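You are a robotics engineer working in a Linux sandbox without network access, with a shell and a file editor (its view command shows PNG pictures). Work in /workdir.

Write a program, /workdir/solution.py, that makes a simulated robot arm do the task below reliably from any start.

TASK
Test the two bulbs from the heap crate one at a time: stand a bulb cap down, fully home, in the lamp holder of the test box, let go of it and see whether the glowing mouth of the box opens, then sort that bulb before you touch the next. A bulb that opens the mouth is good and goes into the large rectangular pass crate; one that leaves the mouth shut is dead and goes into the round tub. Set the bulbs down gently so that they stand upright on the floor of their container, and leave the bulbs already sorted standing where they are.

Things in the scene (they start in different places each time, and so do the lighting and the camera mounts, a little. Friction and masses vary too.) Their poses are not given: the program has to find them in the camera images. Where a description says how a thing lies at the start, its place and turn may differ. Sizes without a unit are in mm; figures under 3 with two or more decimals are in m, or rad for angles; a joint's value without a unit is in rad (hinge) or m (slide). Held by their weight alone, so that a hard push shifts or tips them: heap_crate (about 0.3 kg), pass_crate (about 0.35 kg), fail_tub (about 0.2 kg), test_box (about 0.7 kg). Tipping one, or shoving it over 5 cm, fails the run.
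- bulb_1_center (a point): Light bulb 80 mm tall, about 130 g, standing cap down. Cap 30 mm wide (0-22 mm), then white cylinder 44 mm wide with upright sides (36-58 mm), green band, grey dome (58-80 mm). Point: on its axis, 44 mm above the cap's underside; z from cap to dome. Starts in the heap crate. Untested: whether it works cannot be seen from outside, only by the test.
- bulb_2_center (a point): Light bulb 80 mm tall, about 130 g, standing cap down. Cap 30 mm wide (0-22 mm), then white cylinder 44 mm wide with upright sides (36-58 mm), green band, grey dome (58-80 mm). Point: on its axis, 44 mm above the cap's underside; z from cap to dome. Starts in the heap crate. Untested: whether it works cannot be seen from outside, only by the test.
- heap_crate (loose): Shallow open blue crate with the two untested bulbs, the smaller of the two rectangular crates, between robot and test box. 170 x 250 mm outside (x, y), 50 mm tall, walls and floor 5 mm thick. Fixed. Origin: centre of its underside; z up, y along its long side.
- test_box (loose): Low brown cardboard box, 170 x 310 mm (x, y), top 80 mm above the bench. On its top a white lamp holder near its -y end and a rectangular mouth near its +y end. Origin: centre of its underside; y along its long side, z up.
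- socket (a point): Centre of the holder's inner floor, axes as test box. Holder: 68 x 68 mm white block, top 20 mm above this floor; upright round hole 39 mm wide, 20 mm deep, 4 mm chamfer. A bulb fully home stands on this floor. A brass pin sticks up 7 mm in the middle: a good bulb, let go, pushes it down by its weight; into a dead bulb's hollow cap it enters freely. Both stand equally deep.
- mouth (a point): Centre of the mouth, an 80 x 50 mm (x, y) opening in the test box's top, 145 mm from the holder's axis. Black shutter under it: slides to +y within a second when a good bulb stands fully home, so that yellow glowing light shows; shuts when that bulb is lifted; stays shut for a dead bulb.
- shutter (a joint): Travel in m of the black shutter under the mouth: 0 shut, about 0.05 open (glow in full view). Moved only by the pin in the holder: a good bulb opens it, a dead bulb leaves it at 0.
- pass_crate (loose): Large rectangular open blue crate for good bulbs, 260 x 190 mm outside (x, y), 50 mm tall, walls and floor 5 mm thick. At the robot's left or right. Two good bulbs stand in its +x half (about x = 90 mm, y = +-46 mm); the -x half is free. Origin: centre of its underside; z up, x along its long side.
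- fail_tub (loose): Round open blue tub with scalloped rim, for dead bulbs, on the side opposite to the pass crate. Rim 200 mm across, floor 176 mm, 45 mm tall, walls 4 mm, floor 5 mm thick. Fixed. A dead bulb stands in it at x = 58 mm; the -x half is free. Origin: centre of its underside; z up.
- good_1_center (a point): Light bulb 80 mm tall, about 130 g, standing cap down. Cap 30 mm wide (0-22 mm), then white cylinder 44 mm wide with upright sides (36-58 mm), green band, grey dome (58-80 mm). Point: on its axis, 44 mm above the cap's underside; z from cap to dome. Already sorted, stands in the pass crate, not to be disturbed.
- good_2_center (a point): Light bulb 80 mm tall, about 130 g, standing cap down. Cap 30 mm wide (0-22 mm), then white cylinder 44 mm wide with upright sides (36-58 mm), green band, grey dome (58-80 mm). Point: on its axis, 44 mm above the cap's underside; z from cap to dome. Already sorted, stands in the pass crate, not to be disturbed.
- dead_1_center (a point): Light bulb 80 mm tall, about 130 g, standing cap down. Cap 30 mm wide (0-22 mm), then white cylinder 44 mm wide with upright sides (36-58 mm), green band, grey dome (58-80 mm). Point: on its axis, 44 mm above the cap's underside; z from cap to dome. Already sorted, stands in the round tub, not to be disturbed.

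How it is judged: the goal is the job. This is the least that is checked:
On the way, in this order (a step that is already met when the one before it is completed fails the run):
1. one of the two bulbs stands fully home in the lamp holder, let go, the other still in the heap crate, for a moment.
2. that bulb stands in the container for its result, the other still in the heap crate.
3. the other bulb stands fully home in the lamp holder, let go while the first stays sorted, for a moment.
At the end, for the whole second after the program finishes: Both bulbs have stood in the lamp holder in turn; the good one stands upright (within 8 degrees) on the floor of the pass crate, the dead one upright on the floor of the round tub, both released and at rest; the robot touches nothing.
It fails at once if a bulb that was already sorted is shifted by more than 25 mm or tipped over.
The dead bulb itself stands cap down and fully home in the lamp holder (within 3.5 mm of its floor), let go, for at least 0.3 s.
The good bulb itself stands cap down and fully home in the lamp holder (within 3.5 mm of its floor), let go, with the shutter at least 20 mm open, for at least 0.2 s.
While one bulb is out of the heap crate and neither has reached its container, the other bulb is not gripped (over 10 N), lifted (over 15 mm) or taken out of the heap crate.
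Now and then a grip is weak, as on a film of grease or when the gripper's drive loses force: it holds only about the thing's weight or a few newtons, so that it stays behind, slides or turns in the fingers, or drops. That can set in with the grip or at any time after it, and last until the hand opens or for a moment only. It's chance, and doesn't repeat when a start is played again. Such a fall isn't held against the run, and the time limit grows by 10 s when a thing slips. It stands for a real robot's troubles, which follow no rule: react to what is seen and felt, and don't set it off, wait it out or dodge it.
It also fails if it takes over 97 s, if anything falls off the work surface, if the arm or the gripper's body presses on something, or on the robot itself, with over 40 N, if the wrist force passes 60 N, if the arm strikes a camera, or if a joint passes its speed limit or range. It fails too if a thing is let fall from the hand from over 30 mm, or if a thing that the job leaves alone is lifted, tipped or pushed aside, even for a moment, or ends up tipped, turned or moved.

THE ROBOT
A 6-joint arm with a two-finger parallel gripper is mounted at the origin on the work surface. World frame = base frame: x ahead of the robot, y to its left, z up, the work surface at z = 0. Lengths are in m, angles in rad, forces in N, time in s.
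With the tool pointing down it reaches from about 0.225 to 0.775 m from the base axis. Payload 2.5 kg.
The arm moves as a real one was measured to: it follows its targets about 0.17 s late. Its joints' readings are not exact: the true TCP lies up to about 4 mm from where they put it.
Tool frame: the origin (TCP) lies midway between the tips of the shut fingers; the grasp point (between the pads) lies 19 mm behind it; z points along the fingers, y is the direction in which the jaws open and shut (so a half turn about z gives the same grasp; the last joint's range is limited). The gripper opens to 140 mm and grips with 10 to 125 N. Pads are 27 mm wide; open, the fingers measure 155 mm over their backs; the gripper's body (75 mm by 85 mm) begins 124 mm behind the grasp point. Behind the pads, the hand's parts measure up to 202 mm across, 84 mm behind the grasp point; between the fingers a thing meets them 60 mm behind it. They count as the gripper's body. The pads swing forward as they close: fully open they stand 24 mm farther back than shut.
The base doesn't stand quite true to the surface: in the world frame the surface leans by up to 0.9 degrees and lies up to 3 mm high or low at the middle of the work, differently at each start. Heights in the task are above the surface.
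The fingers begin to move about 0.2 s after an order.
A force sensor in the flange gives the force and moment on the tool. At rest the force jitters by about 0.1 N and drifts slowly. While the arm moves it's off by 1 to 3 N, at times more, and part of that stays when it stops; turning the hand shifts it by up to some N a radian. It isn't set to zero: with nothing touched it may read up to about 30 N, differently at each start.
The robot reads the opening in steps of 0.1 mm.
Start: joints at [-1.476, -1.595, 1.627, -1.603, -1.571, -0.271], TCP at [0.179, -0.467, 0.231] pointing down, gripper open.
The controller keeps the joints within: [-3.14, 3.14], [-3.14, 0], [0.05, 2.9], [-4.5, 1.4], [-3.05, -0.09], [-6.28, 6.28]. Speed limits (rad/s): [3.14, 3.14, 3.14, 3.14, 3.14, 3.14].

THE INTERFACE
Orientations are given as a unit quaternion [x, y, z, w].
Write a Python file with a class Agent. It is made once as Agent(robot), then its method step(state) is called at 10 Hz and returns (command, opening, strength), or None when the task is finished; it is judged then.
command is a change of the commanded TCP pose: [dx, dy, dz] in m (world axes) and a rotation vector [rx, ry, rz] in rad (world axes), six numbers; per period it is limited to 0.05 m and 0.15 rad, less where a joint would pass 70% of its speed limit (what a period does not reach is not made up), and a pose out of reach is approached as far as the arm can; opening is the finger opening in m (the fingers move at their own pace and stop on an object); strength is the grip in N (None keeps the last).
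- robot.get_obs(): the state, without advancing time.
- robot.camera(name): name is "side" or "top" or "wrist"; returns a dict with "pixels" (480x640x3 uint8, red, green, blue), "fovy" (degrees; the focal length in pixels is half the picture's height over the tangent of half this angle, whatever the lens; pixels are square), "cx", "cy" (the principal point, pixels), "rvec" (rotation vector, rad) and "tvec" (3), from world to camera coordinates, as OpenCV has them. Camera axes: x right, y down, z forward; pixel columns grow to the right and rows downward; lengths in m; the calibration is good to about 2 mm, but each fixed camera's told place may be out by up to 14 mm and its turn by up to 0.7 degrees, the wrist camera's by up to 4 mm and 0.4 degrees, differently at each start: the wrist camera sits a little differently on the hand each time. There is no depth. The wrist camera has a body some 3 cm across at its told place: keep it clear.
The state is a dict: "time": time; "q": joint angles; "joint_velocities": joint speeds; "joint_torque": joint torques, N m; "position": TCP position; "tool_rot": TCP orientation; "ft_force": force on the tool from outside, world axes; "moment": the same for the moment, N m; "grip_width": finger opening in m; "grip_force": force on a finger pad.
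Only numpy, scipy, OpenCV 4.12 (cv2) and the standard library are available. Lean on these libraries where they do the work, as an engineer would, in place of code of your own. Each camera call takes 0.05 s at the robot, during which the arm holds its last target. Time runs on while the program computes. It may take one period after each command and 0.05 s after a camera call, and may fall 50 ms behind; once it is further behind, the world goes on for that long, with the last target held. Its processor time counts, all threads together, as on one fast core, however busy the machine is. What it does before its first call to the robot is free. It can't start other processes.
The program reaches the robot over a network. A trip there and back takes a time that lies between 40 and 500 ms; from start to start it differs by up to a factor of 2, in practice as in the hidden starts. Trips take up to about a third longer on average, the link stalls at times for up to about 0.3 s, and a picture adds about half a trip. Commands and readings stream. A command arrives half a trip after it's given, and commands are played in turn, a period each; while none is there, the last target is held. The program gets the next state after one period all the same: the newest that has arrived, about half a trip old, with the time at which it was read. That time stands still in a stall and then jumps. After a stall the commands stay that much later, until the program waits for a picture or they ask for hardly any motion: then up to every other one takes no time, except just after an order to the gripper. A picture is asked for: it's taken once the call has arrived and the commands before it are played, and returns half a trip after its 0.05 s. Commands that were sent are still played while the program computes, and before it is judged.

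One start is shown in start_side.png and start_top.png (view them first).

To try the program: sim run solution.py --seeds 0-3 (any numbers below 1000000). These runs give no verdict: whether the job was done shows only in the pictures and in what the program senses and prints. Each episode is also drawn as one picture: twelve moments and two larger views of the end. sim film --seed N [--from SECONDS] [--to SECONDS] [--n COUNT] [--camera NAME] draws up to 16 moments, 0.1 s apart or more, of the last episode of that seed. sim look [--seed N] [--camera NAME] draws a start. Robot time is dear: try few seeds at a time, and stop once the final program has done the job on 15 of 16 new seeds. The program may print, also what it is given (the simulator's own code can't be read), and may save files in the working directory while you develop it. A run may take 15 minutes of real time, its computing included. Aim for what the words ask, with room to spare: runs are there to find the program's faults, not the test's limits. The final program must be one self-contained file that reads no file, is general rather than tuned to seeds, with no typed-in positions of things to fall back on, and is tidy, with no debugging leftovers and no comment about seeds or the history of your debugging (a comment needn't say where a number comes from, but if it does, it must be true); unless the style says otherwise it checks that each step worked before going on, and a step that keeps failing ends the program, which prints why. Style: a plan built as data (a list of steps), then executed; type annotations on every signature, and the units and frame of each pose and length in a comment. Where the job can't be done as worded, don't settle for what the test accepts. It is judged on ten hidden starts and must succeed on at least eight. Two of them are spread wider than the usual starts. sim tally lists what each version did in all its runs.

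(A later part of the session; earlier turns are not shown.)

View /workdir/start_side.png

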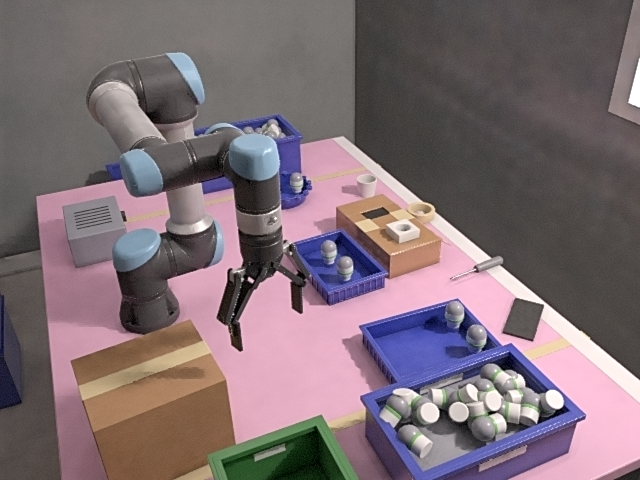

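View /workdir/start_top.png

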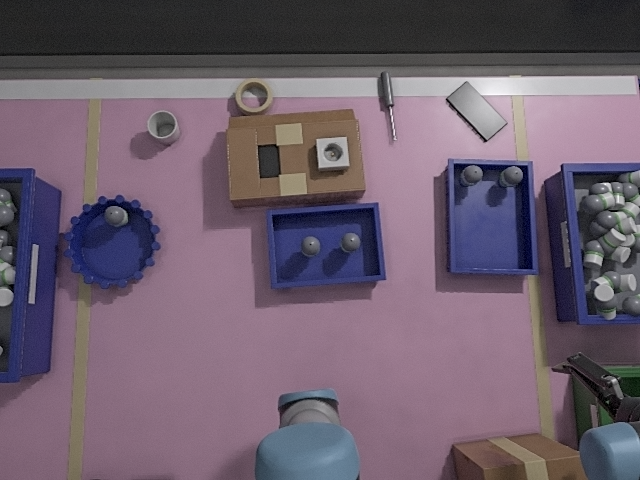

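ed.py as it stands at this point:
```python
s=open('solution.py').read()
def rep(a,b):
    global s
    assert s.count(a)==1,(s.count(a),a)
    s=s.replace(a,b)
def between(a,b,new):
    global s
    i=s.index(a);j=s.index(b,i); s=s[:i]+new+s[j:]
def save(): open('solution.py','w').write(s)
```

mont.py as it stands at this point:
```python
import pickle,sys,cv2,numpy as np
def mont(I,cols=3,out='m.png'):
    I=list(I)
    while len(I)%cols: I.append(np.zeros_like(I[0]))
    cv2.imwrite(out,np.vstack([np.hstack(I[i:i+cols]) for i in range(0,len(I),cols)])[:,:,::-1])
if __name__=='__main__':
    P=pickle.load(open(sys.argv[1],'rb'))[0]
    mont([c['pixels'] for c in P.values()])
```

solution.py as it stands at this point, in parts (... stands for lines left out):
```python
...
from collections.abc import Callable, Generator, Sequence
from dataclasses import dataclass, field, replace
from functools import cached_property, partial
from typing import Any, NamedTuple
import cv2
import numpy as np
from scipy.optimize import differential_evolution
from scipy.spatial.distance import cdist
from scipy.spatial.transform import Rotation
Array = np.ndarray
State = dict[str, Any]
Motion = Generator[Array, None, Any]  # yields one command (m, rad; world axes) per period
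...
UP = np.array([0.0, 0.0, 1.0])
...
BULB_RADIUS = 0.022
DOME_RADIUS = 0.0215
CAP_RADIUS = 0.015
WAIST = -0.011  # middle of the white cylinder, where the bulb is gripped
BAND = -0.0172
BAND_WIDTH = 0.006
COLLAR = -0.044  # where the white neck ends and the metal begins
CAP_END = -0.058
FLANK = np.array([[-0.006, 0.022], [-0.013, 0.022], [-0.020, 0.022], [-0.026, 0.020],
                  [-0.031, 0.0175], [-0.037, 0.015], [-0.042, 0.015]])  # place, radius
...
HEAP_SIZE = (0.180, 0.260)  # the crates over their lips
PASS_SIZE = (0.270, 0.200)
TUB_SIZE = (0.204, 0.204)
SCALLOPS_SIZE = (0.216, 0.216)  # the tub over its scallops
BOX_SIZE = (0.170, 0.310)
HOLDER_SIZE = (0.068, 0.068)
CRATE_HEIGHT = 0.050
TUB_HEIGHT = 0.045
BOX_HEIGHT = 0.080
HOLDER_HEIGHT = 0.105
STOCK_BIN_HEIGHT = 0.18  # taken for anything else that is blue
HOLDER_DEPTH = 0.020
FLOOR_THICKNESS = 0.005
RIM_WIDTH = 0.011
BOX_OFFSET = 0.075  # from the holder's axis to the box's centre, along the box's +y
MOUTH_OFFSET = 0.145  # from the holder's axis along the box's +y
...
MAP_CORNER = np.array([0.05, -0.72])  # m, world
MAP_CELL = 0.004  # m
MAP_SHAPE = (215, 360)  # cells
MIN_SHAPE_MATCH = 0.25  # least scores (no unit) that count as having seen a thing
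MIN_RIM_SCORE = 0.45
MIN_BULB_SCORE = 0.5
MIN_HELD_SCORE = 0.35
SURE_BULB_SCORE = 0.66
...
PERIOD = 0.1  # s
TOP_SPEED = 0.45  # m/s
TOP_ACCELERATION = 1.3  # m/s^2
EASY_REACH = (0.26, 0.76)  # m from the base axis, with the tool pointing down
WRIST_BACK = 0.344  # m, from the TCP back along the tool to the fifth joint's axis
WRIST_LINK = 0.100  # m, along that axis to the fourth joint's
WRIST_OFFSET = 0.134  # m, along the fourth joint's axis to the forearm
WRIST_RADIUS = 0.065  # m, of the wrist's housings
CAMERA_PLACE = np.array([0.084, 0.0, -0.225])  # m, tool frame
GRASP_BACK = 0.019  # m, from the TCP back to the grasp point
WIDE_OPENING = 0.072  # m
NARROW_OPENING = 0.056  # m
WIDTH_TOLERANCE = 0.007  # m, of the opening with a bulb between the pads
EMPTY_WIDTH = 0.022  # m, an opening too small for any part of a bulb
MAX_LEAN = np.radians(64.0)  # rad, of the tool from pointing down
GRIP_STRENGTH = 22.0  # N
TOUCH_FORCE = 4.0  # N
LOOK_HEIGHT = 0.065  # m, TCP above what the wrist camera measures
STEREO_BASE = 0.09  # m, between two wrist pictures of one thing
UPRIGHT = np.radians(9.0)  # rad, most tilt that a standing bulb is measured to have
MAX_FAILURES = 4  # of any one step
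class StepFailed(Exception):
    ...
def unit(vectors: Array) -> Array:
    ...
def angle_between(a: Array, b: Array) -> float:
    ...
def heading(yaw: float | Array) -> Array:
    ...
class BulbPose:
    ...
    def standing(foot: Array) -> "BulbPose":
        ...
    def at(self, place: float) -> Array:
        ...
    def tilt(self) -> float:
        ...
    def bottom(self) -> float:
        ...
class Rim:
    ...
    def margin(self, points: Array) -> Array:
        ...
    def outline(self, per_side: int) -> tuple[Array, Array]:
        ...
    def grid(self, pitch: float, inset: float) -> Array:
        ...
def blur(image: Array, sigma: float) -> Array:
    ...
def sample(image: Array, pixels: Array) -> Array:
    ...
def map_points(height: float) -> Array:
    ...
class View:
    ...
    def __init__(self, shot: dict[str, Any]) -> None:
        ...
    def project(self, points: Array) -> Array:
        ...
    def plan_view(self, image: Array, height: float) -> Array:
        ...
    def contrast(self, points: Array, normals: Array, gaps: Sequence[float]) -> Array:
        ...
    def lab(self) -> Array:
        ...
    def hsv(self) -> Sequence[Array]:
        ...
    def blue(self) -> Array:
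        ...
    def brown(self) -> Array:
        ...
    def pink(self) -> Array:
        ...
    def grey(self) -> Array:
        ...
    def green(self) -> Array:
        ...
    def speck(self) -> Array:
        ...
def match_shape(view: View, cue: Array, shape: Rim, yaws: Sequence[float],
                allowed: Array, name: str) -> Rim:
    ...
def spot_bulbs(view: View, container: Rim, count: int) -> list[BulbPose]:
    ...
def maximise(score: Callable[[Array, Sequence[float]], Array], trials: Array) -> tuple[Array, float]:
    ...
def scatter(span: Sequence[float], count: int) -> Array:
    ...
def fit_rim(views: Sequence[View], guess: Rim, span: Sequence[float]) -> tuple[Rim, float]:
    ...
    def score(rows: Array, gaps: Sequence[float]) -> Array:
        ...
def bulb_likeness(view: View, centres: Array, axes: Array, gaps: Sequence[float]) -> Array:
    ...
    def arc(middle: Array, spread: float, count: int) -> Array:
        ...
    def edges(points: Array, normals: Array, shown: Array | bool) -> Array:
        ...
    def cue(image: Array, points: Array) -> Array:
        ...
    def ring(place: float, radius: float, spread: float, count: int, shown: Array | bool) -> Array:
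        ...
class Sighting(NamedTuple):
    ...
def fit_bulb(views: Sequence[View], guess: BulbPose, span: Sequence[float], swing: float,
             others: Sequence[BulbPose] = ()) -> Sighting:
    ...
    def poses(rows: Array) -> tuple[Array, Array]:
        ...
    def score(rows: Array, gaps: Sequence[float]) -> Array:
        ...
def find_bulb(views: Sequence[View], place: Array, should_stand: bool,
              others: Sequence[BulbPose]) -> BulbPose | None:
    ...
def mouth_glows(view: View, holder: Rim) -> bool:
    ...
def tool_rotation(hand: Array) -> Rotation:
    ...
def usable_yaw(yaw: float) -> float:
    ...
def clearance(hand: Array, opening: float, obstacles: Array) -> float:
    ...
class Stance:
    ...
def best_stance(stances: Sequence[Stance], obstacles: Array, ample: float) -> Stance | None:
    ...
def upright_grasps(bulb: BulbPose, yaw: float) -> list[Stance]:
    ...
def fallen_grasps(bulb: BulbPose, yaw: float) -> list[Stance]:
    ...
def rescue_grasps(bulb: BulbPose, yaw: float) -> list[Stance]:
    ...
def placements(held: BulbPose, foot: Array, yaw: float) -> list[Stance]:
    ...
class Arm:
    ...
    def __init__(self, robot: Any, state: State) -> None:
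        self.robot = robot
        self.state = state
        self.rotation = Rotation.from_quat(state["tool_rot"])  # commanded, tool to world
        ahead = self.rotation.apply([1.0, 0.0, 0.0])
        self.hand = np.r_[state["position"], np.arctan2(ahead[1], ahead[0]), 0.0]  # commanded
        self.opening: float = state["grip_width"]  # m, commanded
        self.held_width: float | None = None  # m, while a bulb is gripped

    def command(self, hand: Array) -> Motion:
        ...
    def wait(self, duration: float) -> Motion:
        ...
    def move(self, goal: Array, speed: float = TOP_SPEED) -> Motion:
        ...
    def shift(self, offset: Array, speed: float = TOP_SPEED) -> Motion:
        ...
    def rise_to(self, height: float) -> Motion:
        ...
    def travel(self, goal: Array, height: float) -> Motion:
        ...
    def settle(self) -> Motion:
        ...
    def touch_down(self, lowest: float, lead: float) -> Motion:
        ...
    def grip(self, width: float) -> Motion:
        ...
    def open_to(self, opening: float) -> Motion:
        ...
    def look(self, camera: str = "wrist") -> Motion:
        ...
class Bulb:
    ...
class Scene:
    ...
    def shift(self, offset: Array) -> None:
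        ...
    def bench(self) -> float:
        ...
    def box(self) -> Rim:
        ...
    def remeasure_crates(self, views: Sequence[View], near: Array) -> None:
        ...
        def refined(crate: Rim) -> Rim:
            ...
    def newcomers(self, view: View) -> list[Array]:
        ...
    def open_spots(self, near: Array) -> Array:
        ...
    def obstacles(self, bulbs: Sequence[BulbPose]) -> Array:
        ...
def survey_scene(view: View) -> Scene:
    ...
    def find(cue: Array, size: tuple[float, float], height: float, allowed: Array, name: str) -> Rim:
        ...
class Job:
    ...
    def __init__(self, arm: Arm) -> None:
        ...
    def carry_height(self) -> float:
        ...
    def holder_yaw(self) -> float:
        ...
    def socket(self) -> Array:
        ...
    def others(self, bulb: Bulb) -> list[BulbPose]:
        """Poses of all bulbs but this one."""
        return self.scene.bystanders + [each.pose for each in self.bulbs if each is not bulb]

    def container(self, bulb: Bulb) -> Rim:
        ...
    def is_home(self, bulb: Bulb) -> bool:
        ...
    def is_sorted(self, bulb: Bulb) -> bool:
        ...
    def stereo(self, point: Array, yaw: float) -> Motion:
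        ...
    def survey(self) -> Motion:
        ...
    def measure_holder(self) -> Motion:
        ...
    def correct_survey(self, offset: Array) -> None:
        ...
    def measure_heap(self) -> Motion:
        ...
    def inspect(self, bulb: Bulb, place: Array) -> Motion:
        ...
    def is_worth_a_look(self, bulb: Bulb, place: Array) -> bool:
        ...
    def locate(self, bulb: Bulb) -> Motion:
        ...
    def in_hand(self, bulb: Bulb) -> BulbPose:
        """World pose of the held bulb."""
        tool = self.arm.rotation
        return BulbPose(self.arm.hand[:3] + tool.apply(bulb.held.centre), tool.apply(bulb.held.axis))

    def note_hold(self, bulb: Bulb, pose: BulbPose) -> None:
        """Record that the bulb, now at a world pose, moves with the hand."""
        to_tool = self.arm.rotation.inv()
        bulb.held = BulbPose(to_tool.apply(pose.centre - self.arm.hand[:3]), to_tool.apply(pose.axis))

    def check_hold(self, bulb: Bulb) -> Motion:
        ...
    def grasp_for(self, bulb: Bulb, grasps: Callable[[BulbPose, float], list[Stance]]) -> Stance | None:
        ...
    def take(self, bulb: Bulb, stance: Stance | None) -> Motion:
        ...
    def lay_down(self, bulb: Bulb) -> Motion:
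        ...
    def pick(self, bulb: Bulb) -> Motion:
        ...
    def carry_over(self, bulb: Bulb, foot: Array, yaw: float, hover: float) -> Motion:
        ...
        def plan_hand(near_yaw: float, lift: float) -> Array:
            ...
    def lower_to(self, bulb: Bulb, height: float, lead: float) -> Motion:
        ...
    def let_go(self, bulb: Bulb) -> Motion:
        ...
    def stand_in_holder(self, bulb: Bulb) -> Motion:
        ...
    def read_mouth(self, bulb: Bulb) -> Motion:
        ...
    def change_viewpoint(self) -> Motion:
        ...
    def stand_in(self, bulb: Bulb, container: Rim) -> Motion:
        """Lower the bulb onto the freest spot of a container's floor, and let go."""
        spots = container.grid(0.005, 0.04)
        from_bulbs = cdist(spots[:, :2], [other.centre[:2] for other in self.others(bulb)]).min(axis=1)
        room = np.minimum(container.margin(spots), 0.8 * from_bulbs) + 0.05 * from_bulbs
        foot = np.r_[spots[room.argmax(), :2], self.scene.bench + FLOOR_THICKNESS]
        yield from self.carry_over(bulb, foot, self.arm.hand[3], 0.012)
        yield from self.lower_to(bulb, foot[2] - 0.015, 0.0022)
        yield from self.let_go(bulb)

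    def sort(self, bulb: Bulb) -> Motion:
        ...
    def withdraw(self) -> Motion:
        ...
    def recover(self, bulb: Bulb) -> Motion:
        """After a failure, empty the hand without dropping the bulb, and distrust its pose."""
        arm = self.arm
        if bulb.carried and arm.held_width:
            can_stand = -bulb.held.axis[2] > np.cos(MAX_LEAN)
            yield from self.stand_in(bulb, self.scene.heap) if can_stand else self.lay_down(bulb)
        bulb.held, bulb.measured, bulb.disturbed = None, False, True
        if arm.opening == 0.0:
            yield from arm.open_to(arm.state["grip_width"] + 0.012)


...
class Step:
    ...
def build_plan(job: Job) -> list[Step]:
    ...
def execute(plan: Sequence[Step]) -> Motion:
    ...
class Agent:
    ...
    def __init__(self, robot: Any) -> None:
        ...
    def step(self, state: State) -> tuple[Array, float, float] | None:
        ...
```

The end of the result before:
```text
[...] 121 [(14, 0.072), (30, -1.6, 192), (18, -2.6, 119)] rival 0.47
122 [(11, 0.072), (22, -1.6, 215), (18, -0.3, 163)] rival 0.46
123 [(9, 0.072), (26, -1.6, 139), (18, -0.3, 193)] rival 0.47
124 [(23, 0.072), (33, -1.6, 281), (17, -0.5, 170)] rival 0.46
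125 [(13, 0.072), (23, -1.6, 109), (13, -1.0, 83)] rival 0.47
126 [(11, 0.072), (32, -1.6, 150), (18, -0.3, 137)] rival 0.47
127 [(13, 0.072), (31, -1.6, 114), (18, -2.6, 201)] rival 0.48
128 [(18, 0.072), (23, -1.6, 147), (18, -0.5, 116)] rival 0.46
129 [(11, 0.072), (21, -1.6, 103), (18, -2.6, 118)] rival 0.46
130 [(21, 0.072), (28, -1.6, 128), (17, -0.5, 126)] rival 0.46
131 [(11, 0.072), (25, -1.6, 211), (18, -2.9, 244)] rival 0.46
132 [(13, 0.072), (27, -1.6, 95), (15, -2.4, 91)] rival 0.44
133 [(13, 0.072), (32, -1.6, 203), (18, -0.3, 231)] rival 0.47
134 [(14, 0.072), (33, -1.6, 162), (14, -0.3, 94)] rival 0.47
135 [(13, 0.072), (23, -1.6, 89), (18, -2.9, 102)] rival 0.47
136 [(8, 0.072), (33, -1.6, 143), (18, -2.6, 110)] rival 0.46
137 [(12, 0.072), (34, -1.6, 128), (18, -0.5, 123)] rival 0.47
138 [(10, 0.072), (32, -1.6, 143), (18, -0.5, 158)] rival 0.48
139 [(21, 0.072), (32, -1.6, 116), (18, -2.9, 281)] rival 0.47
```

```bash
cd /workdir; python3 - <<'E'
from ed import *
rep('''        room = np.minimum(container.margin(spots), 0.8 * from_bulbs) + 0.05 * from_bulbs
''','''        from_bins = cdist(spots[:, :2], self.scene.stock_bins[:, :2]).min(axis=1, initial=np.inf)
        room = np.min([container.margin(spots), 0.8 * from_bulbs, from_bins], axis=0) + 0.05 * from_bulbs
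''')
rep('''        """Record that the bulb, now at a world pose, moves with the hand."""''','''        """Record that the bulb, now at a pose (m, world), moves with the hand."""''')
rep('"""World pose of the held bulb."""','"""Pose (m, world) of the held bulb."""')
rep('"""Poses of all bulbs but this one."""','"""Poses (m, world) of all bulbs but this one."""')
rep("0.0]  # commanded\n","0.0]  # commanded hand pose\n")
rep("""            yield from self.stand_in(bulb, self.scene.heap) if can_stand else self.lay_down(bulb)""","""            yield from (self.stand_in(bulb, self.scene.heap) if can_stand else self.lay_down(bulb))""")
save()
import ast,re
src=open('solution.py').read();t=ast.parse(src)
for n in ast.walk(t):
    if isinstance(n,ast.FunctionDef):
        if n.returns is None or any(a.annotation is None and a.arg!='self' for a in n.args.args): print('untyped',n.name)
        if len(re.findall(r'\b'+n.name+r'\b',src))<2: print('unused',n.name)
for n in set(re.findall(r'^([A-Z_]+) =',src,re.M)):
    if len(re.findall(r'\b'+n+r'\b',src))<2: print('unused',n)
E
sim run solution.py --seeds 200-207
```

```text
seed 200: ran (57.33 s, 2.84 s of it while the program computed)
  peaks (forces smoothed over 0.04 s; joint_speed as a share of its limit): {'wrist_N': 20.05, 'joint_speed': 0.47}
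  printed:
    The mouth glows: a good bulb.
    The mouth stays shut: a dead bulb.
    Both bulbs are tested and stand in their containers.
seed 201: ran (59.25 s, 2.89 s of it while the program computed)
  peaks (forces smoothed over 0.04 s; joint_speed as a share of its limit): {'wrist_N': 17.18, 'joint_speed': 0.4}
  printed:
    The mouth stays shut: a dead bulb.
    The mouth glows: a good bulb.
    Both bulbs are tested and stand in their containers.
seed 202: ran (55.68 s, 3.15 s of it while the program computed)
  peaks (forces smoothed over 0.04 s; joint_speed as a share of its limit): {'wrist_N': 13.18, 'joint_speed': 0.4}
  printed:
    The mouth glows: a good bulb.
    The mouth stays shut: a dead bulb.
    Both bulbs are tested and stand in their containers.
seed 203: ran (60.07 s, 3.03 s of it while the program computed)
  peaks (forces smoothed over 0.04 s; joint_speed as a share of its limit): {'wrist_N': 17.49, 'joint_speed': 0.39}
  printed:
    The mouth stays shut: a dead bulb.
    The mouth glows: a good bulb.
    Both bulbs are tested and stand in their containers.
seed 204: ran (60.97 s, 2.83 s of it while the program computed)
  peaks (forces smoothed over 0.04 s; joint_speed as a share of its limit): {'wrist_N': 15.13, 'joint_speed': 0.39}
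  printed:
    The mouth glows: a good bulb.
    The mouth stays shut: a dead bulb.
    Both bulbs are tested and stand in their containers.
seed 205: ran (55.43 s, 2.83 s of it while the program computed)
  peaks (forces smoothed over 0.04 s; joint_speed as a share of its limit): {'wrist_N': 21.55, 'joint_speed': 0.49}
  printed:
    The mouth stays shut: a dead bulb.
    The mouth glows: a good bulb.
    Both bulbs are tested and stand in their containers.
seed 206: ran (60.63 s, 5.09 s of it while the program computed)
  peaks (forces smoothed over 0.04 s; joint_speed as a share of its limit): {'wrist_N': 16.15, 'joint_speed': 0.37}
  printed:
    The mouth stays shut: a dead bulb.
    The mouth glows: a good bulb.
    Both bulbs are tested and stand in their containers.
seed 207: ran (71.98 s, 4.32 s of it while the program computed)
  peaks (forces smoothed over 0.04 s; joint_speed as a share of its limit): {'wrist_N': 14.37, 'joint_speed': 0.55}
  printed:
    Could not stand the first bulb in the holder: the bulb slipped out of the fingers. Trying again.
    The mouth stays shut: a dead bulb.
    The mouth glows: a good bulb.
    Both bulbs are tested and stand in their containers.
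seed 200 drawn, picture: /workdir/pics/film_36_200.png
seed 201 drawn, picture: /workdir/pics/film_36_201.png
seed 202 drawn, picture: /workdir/pics/film_36_202.png
seed 203 drawn, picture: /workdir/pics/film_36_203.png
seed 204 drawn, picture: /workdir/pics/film_36_204.png
seed 205 drawn, picture: /workdir/pics/film_36_205.png
seed 206 drawn, picture: /workdir/pics/film_36_206.png
seed 207 drawn, picture: /workdir/pics/film_36_207.png
8 run
```

```bash
cd /workdir; cat > ends.py <<'E'
import sys,glob,cv2,numpy as np
from mont import mont
I=[]
for s in range(int(sys.argv[1]),int(sys.argv[2])+1):
    f=sorted(glob.glob(f'pics/film_*_{s}.png'))[-1];im=cv2.resize(cv2.imread(f)[675:],(1000,375),interpolation=cv2.INTER_AREA)
    cv2.putText(im,str(s),(5,45),0,1,(0,255,255),2);I.append(im[...,::-1])
mont(I,2,sys.argv[3])
E
python3 ends.py 200 207 e1.png; sim run solution.py --seeds 208-215; python3 ends.py 208 215 e2.png
```

View /workdir/e1.png

View /workdir/e2.png

```text
seed 208: ran (56.36 s, 2.84 s of it while the program computed)
  peaks (forces smoothed over 0.04 s; joint_speed as a share of its limit): {'wrist_N': 17.07, 'joint_speed': 0.51}
  printed:
    The mouth stays shut: a dead bulb.
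    The mouth glows: a good bulb.
    Both bulbs are tested and stand in their containers.
seed 209: ran (57.9 s, 2.87 s of it while the program computed)
  peaks (forces smoothed over 0.04 s; joint_speed as a share of its limit): {'wrist_N': 17.41, 'joint_speed': 0.52}
  printed:
    The mouth glows: a good bulb.
    The mouth stays shut: a dead bulb.
    Both bulbs are tested and stand in their containers.
seed 210: ran (59.76 s, 2.86 s of it while the program computed)
  peaks (forces smoothed over 0.04 s; joint_speed as a share of its limit): {'wrist_N': 22.39, 'joint_speed': 0.36}
  printed:
    The mouth stays shut: a dead bulb.
    The mouth glows: a good bulb.
    Both bulbs are tested and stand in their containers.
seed 211: ran (56.34 s, 3.73 s of it while the program computed)
  peaks (forces smoothed over 0.04 s; joint_speed as a share of its limit): {'wrist_N': 16.15, 'joint_speed': 0.5}
  printed:
    The mouth stays shut: a dead bulb.
    The mouth glows: a good bulb.
    Both bulbs are tested and stand in their containers.
seed 212: ran (53.97 s, 2.81 s of it while the program computed)
  peaks (forces smoothed over 0.04 s; joint_speed as a share of its limit): {'wrist_N': 10.88, 'joint_speed': 0.5}
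  printed:
    The mouth stays shut: a dead bulb.
    The mouth glows: a good bulb.
    Both bulbs are tested and stand in their containers.
seed 213: ran (61.13 s, 4.64 s of it while the program computed)
  peaks (forces smoothed over 0.04 s; joint_speed as a share of its limit): {'wrist_N': 20.16, 'joint_speed': 0.45}
  printed:
    The mouth stays shut: a dead bulb.
    The mouth glows: a good bulb.
    Both bulbs are tested and stand in their containers.
seed 214: ran (57.36 s, 2.91 s of it while the program computed)
  peaks (forces smoothed over 0.04 s; joint_speed as a share of its limit): {'wrist_N': 22.53, 'joint_speed': 0.41}
  printed:
    The mouth stays shut: a dead bulb.
    The mouth glows: a good bulb.
    Both bulbs are tested and stand in their containers.
seed 215: ran (55.55 s, 2.75 s of it while the program computed)
  peaks (forces smoothed over 0.04 s; joint_speed as a share of its limit): {'wrist_N': 17.15, 'joint_speed': 0.48}
  printed:
    The mouth stays shut: a dead bulb.
    The mouth glows: a good bulb.
    Both bulbs are tested and stand in their containers.
seed 208 drawn, picture: /workdir/pics/film_44_208.png
seed 209 drawn, picture: /workdir/pics/film_44_209.png
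seed 210 drawn, picture: /workdir/pics/film_44_210.png
seed 211 drawn, picture: /workdir/pics/film_44_211.png
seed 212 drawn, picture: /workdir/pics/film_44_212.png
seed 213 drawn, picture: /workdir/pics/film_44_213.png
seed 214 drawn, picture: /workdir/pics/film_44_214.png
seed 215 drawn, picture: /workdir/pics/film_44_215.png
8 run
```

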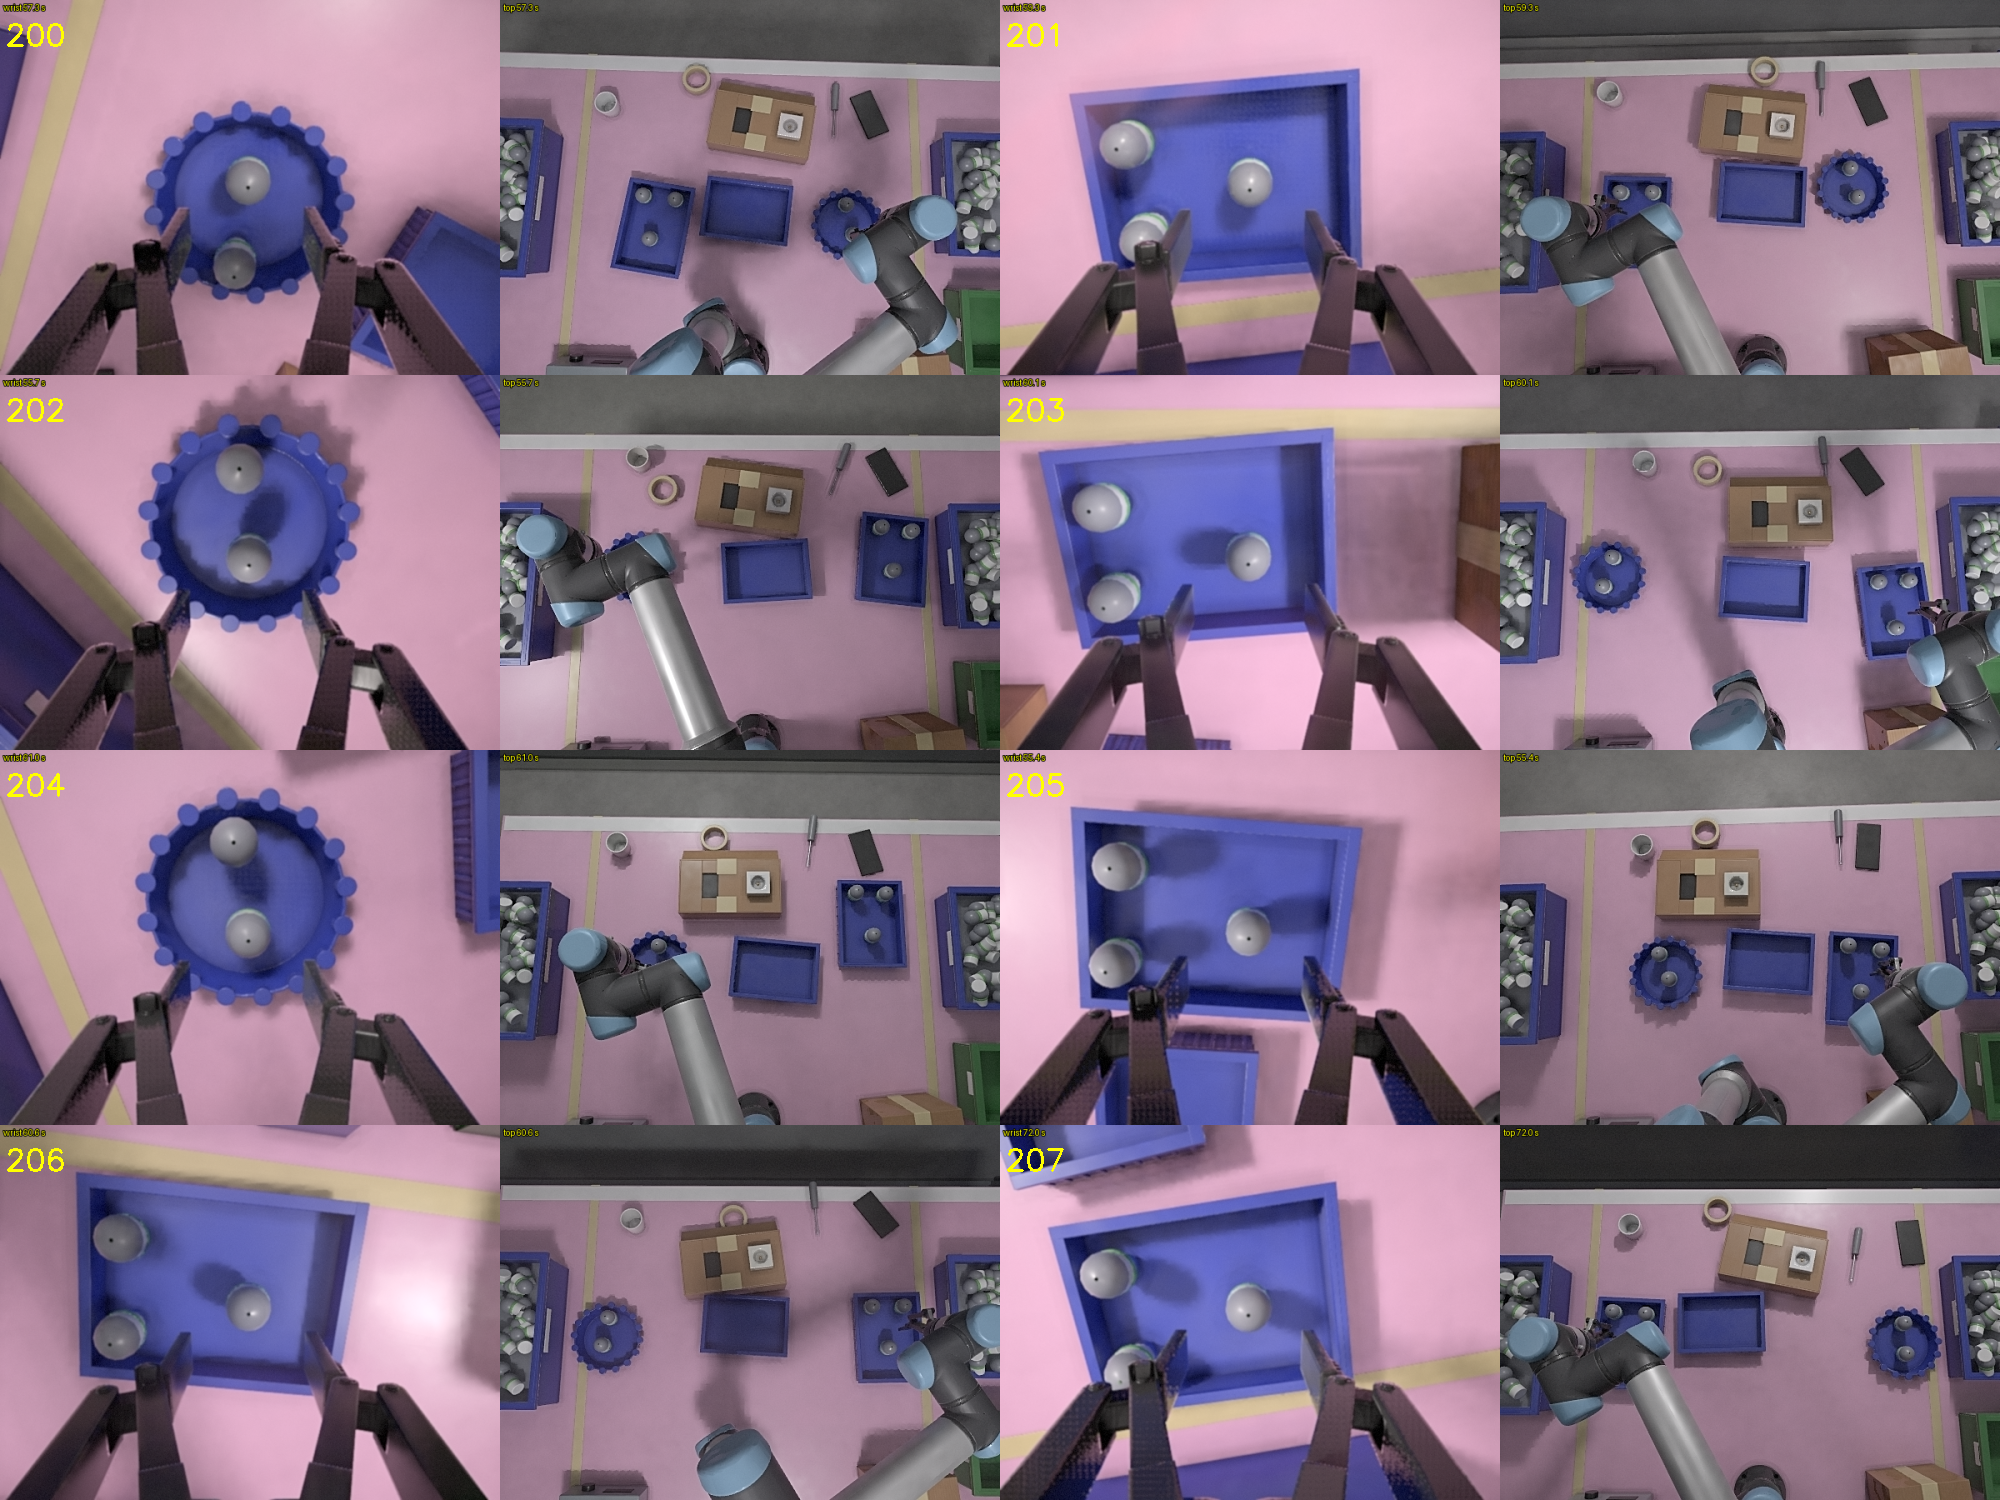

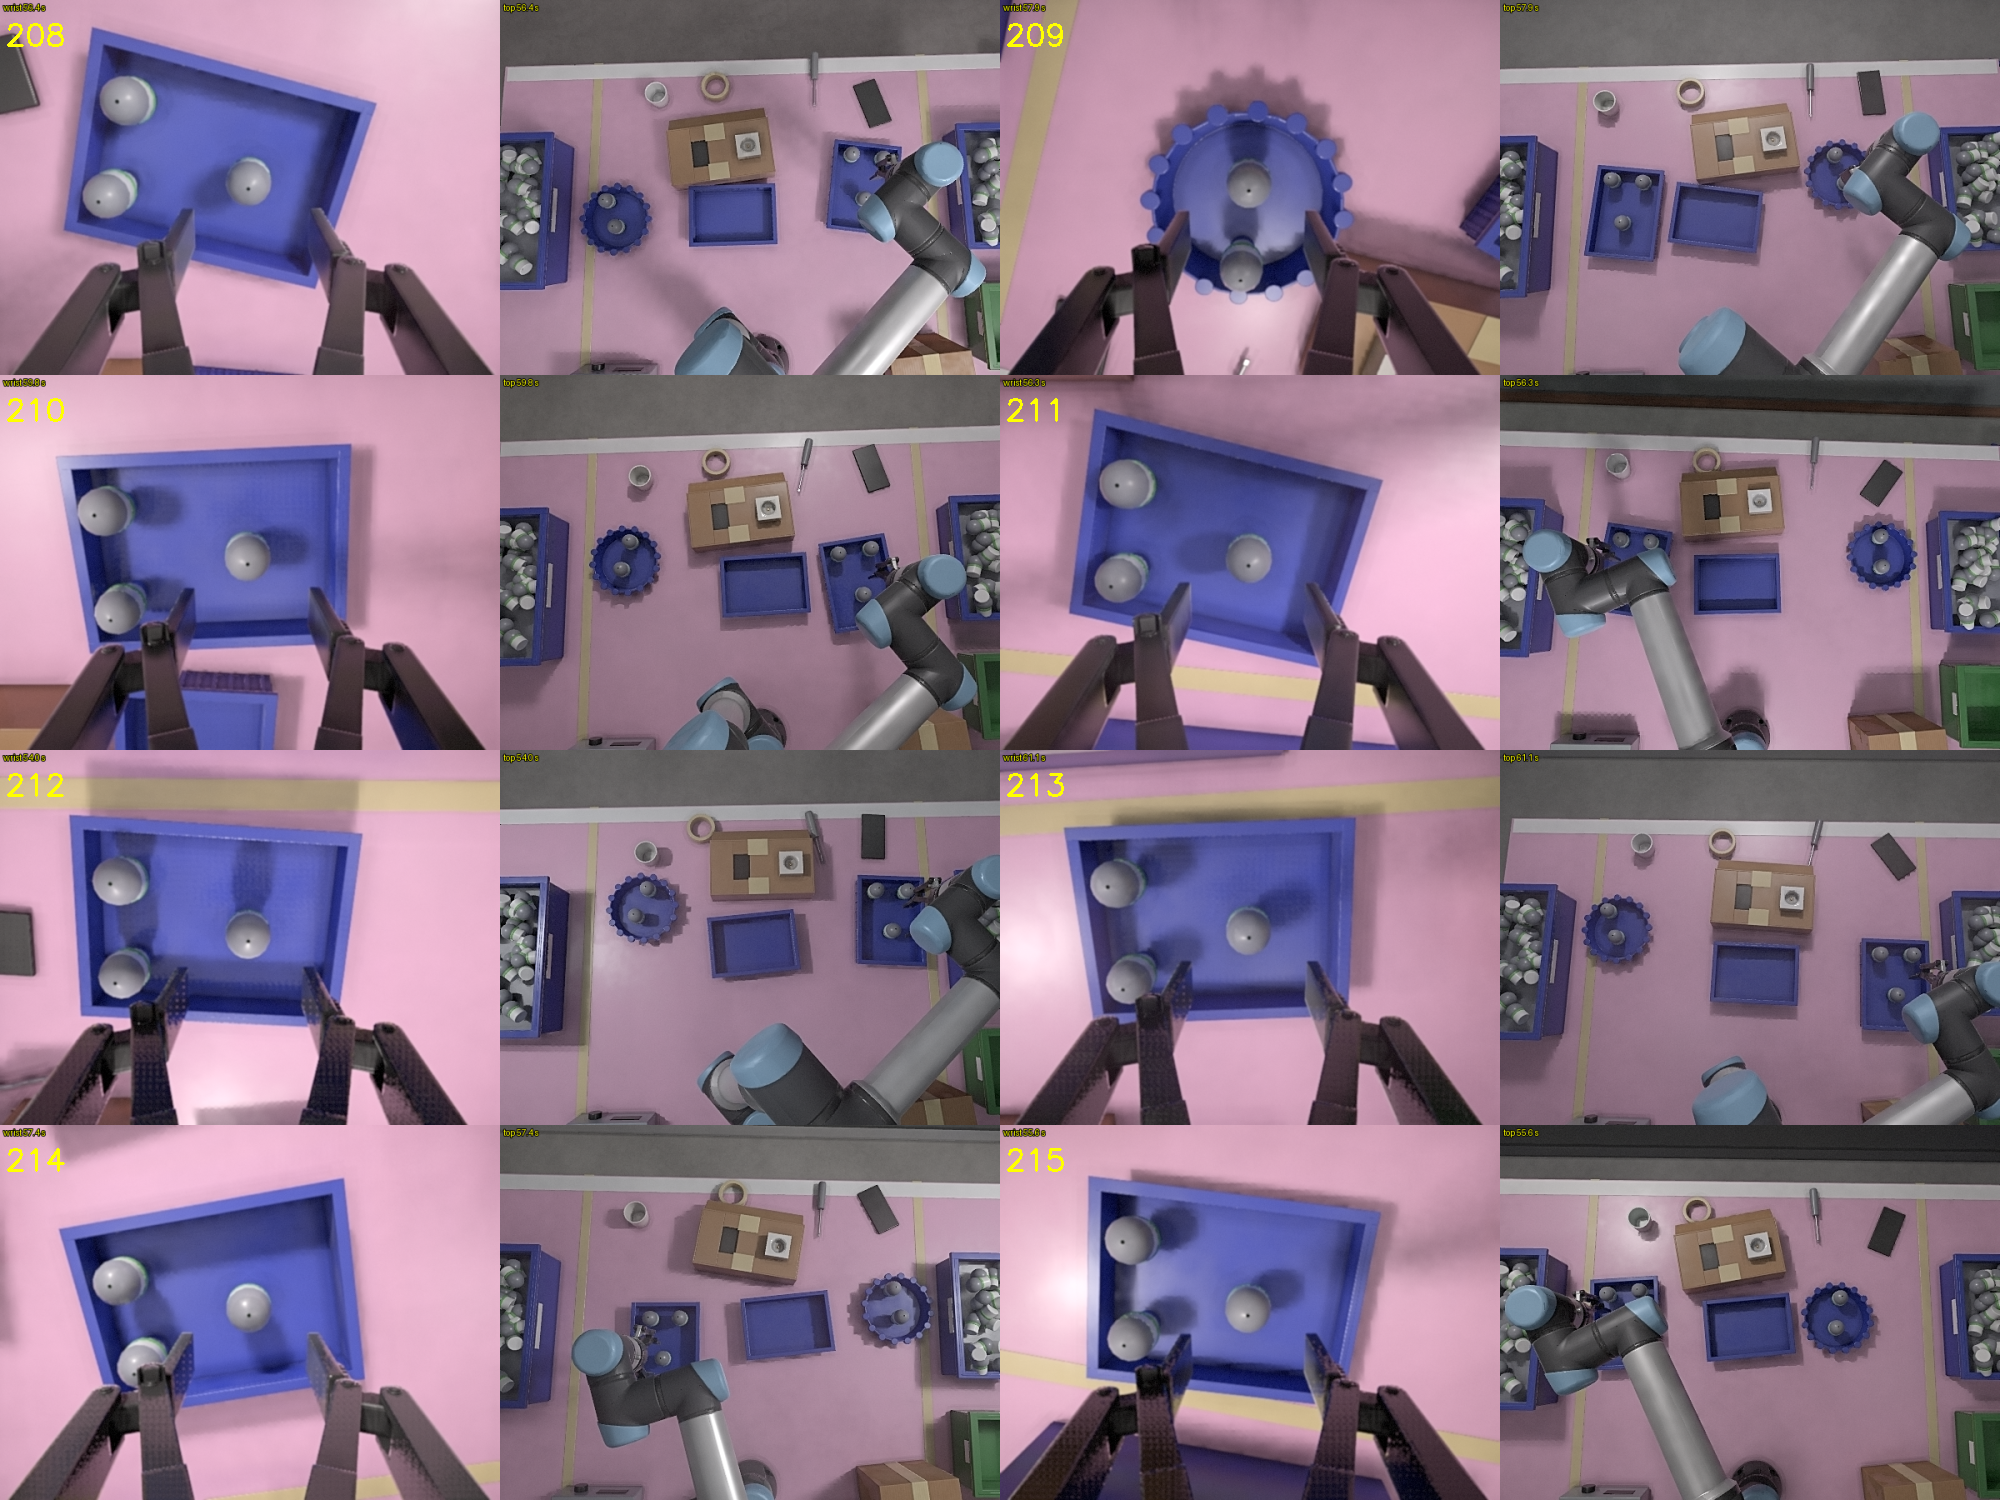

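```bash
cd /workdir; cp $(sim film --seed 207 --from 9.5 --to 32 --n 16 --camera wrist | awk '{print $2}') m.png; sim tally; grep -n -i -E 'seed|debug|pickle|open\(' solution.py
```

View /workdir/m.png

```text
version 1, probe0.py: 1 runs, on seeds 1; peak wrist force 0 N, highest fall 0 mm, largest shift of a thing to be left alone 0 mm
version 2, probe1.py: 1 runs, on seeds 1; peak wrist force 2 N, highest fall 0 mm, largest shift of a thing to be left alone 0 mm
version 3, probe2.py: 1 runs, on seeds 1; peak wrist force 24 N, highest fall 77 mm, largest shift of a thing to be left alone 0 mm
version 4, dev.py: 3 runs, on seeds 0-2; peak wrist force 21 N, highest fall 0 mm, largest shift of a thing to be left alone 0 mm
version 5, devi.py: 6 runs, on seeds 3-8; peak wrist force 65 N, highest fall 101 mm, largest shift of a thing to be left alone 11 mm
version 6, devi.py: 5 runs, on seeds 4-8; peak wrist force 65 N, highest fall 124 mm, largest shift of a thing to be left alone 0 mm
version 7, devi.py: 7 runs, on seeds 3,5-6,8-11; peak wrist force 37 N, highest fall 99 mm, largest shift of a thing to be left alone 9 mm
version 8, devi.py: 4 runs, on seeds 3,8,12-13; peak wrist force 34 N, highest fall 102 mm, largest shift of a thing to be left alone 1 mm
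version 9, solution.py as it stands: 16 runs, on seeds 200-215; peak wrist force 22 N, highest fall 0 mm, largest shift of a thing to be left alone 0 mm
```

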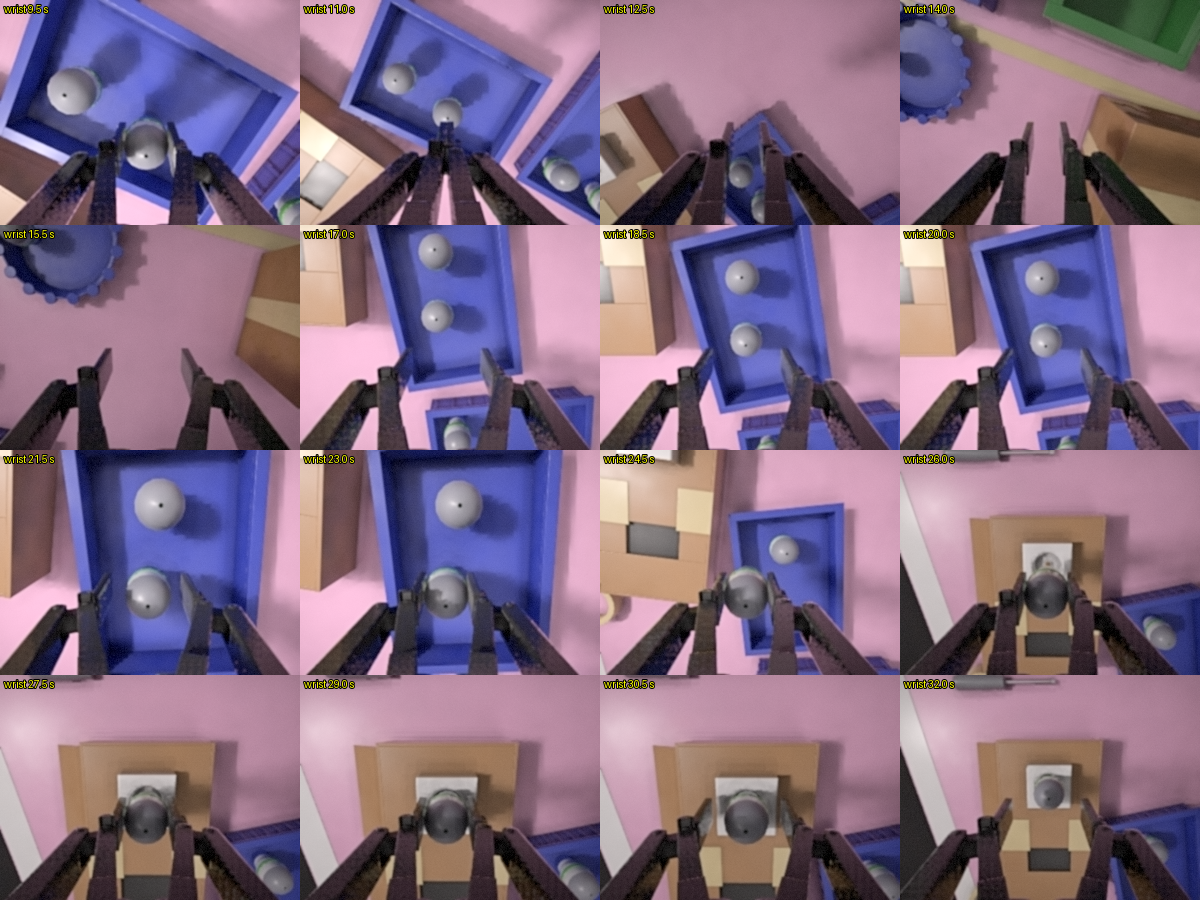

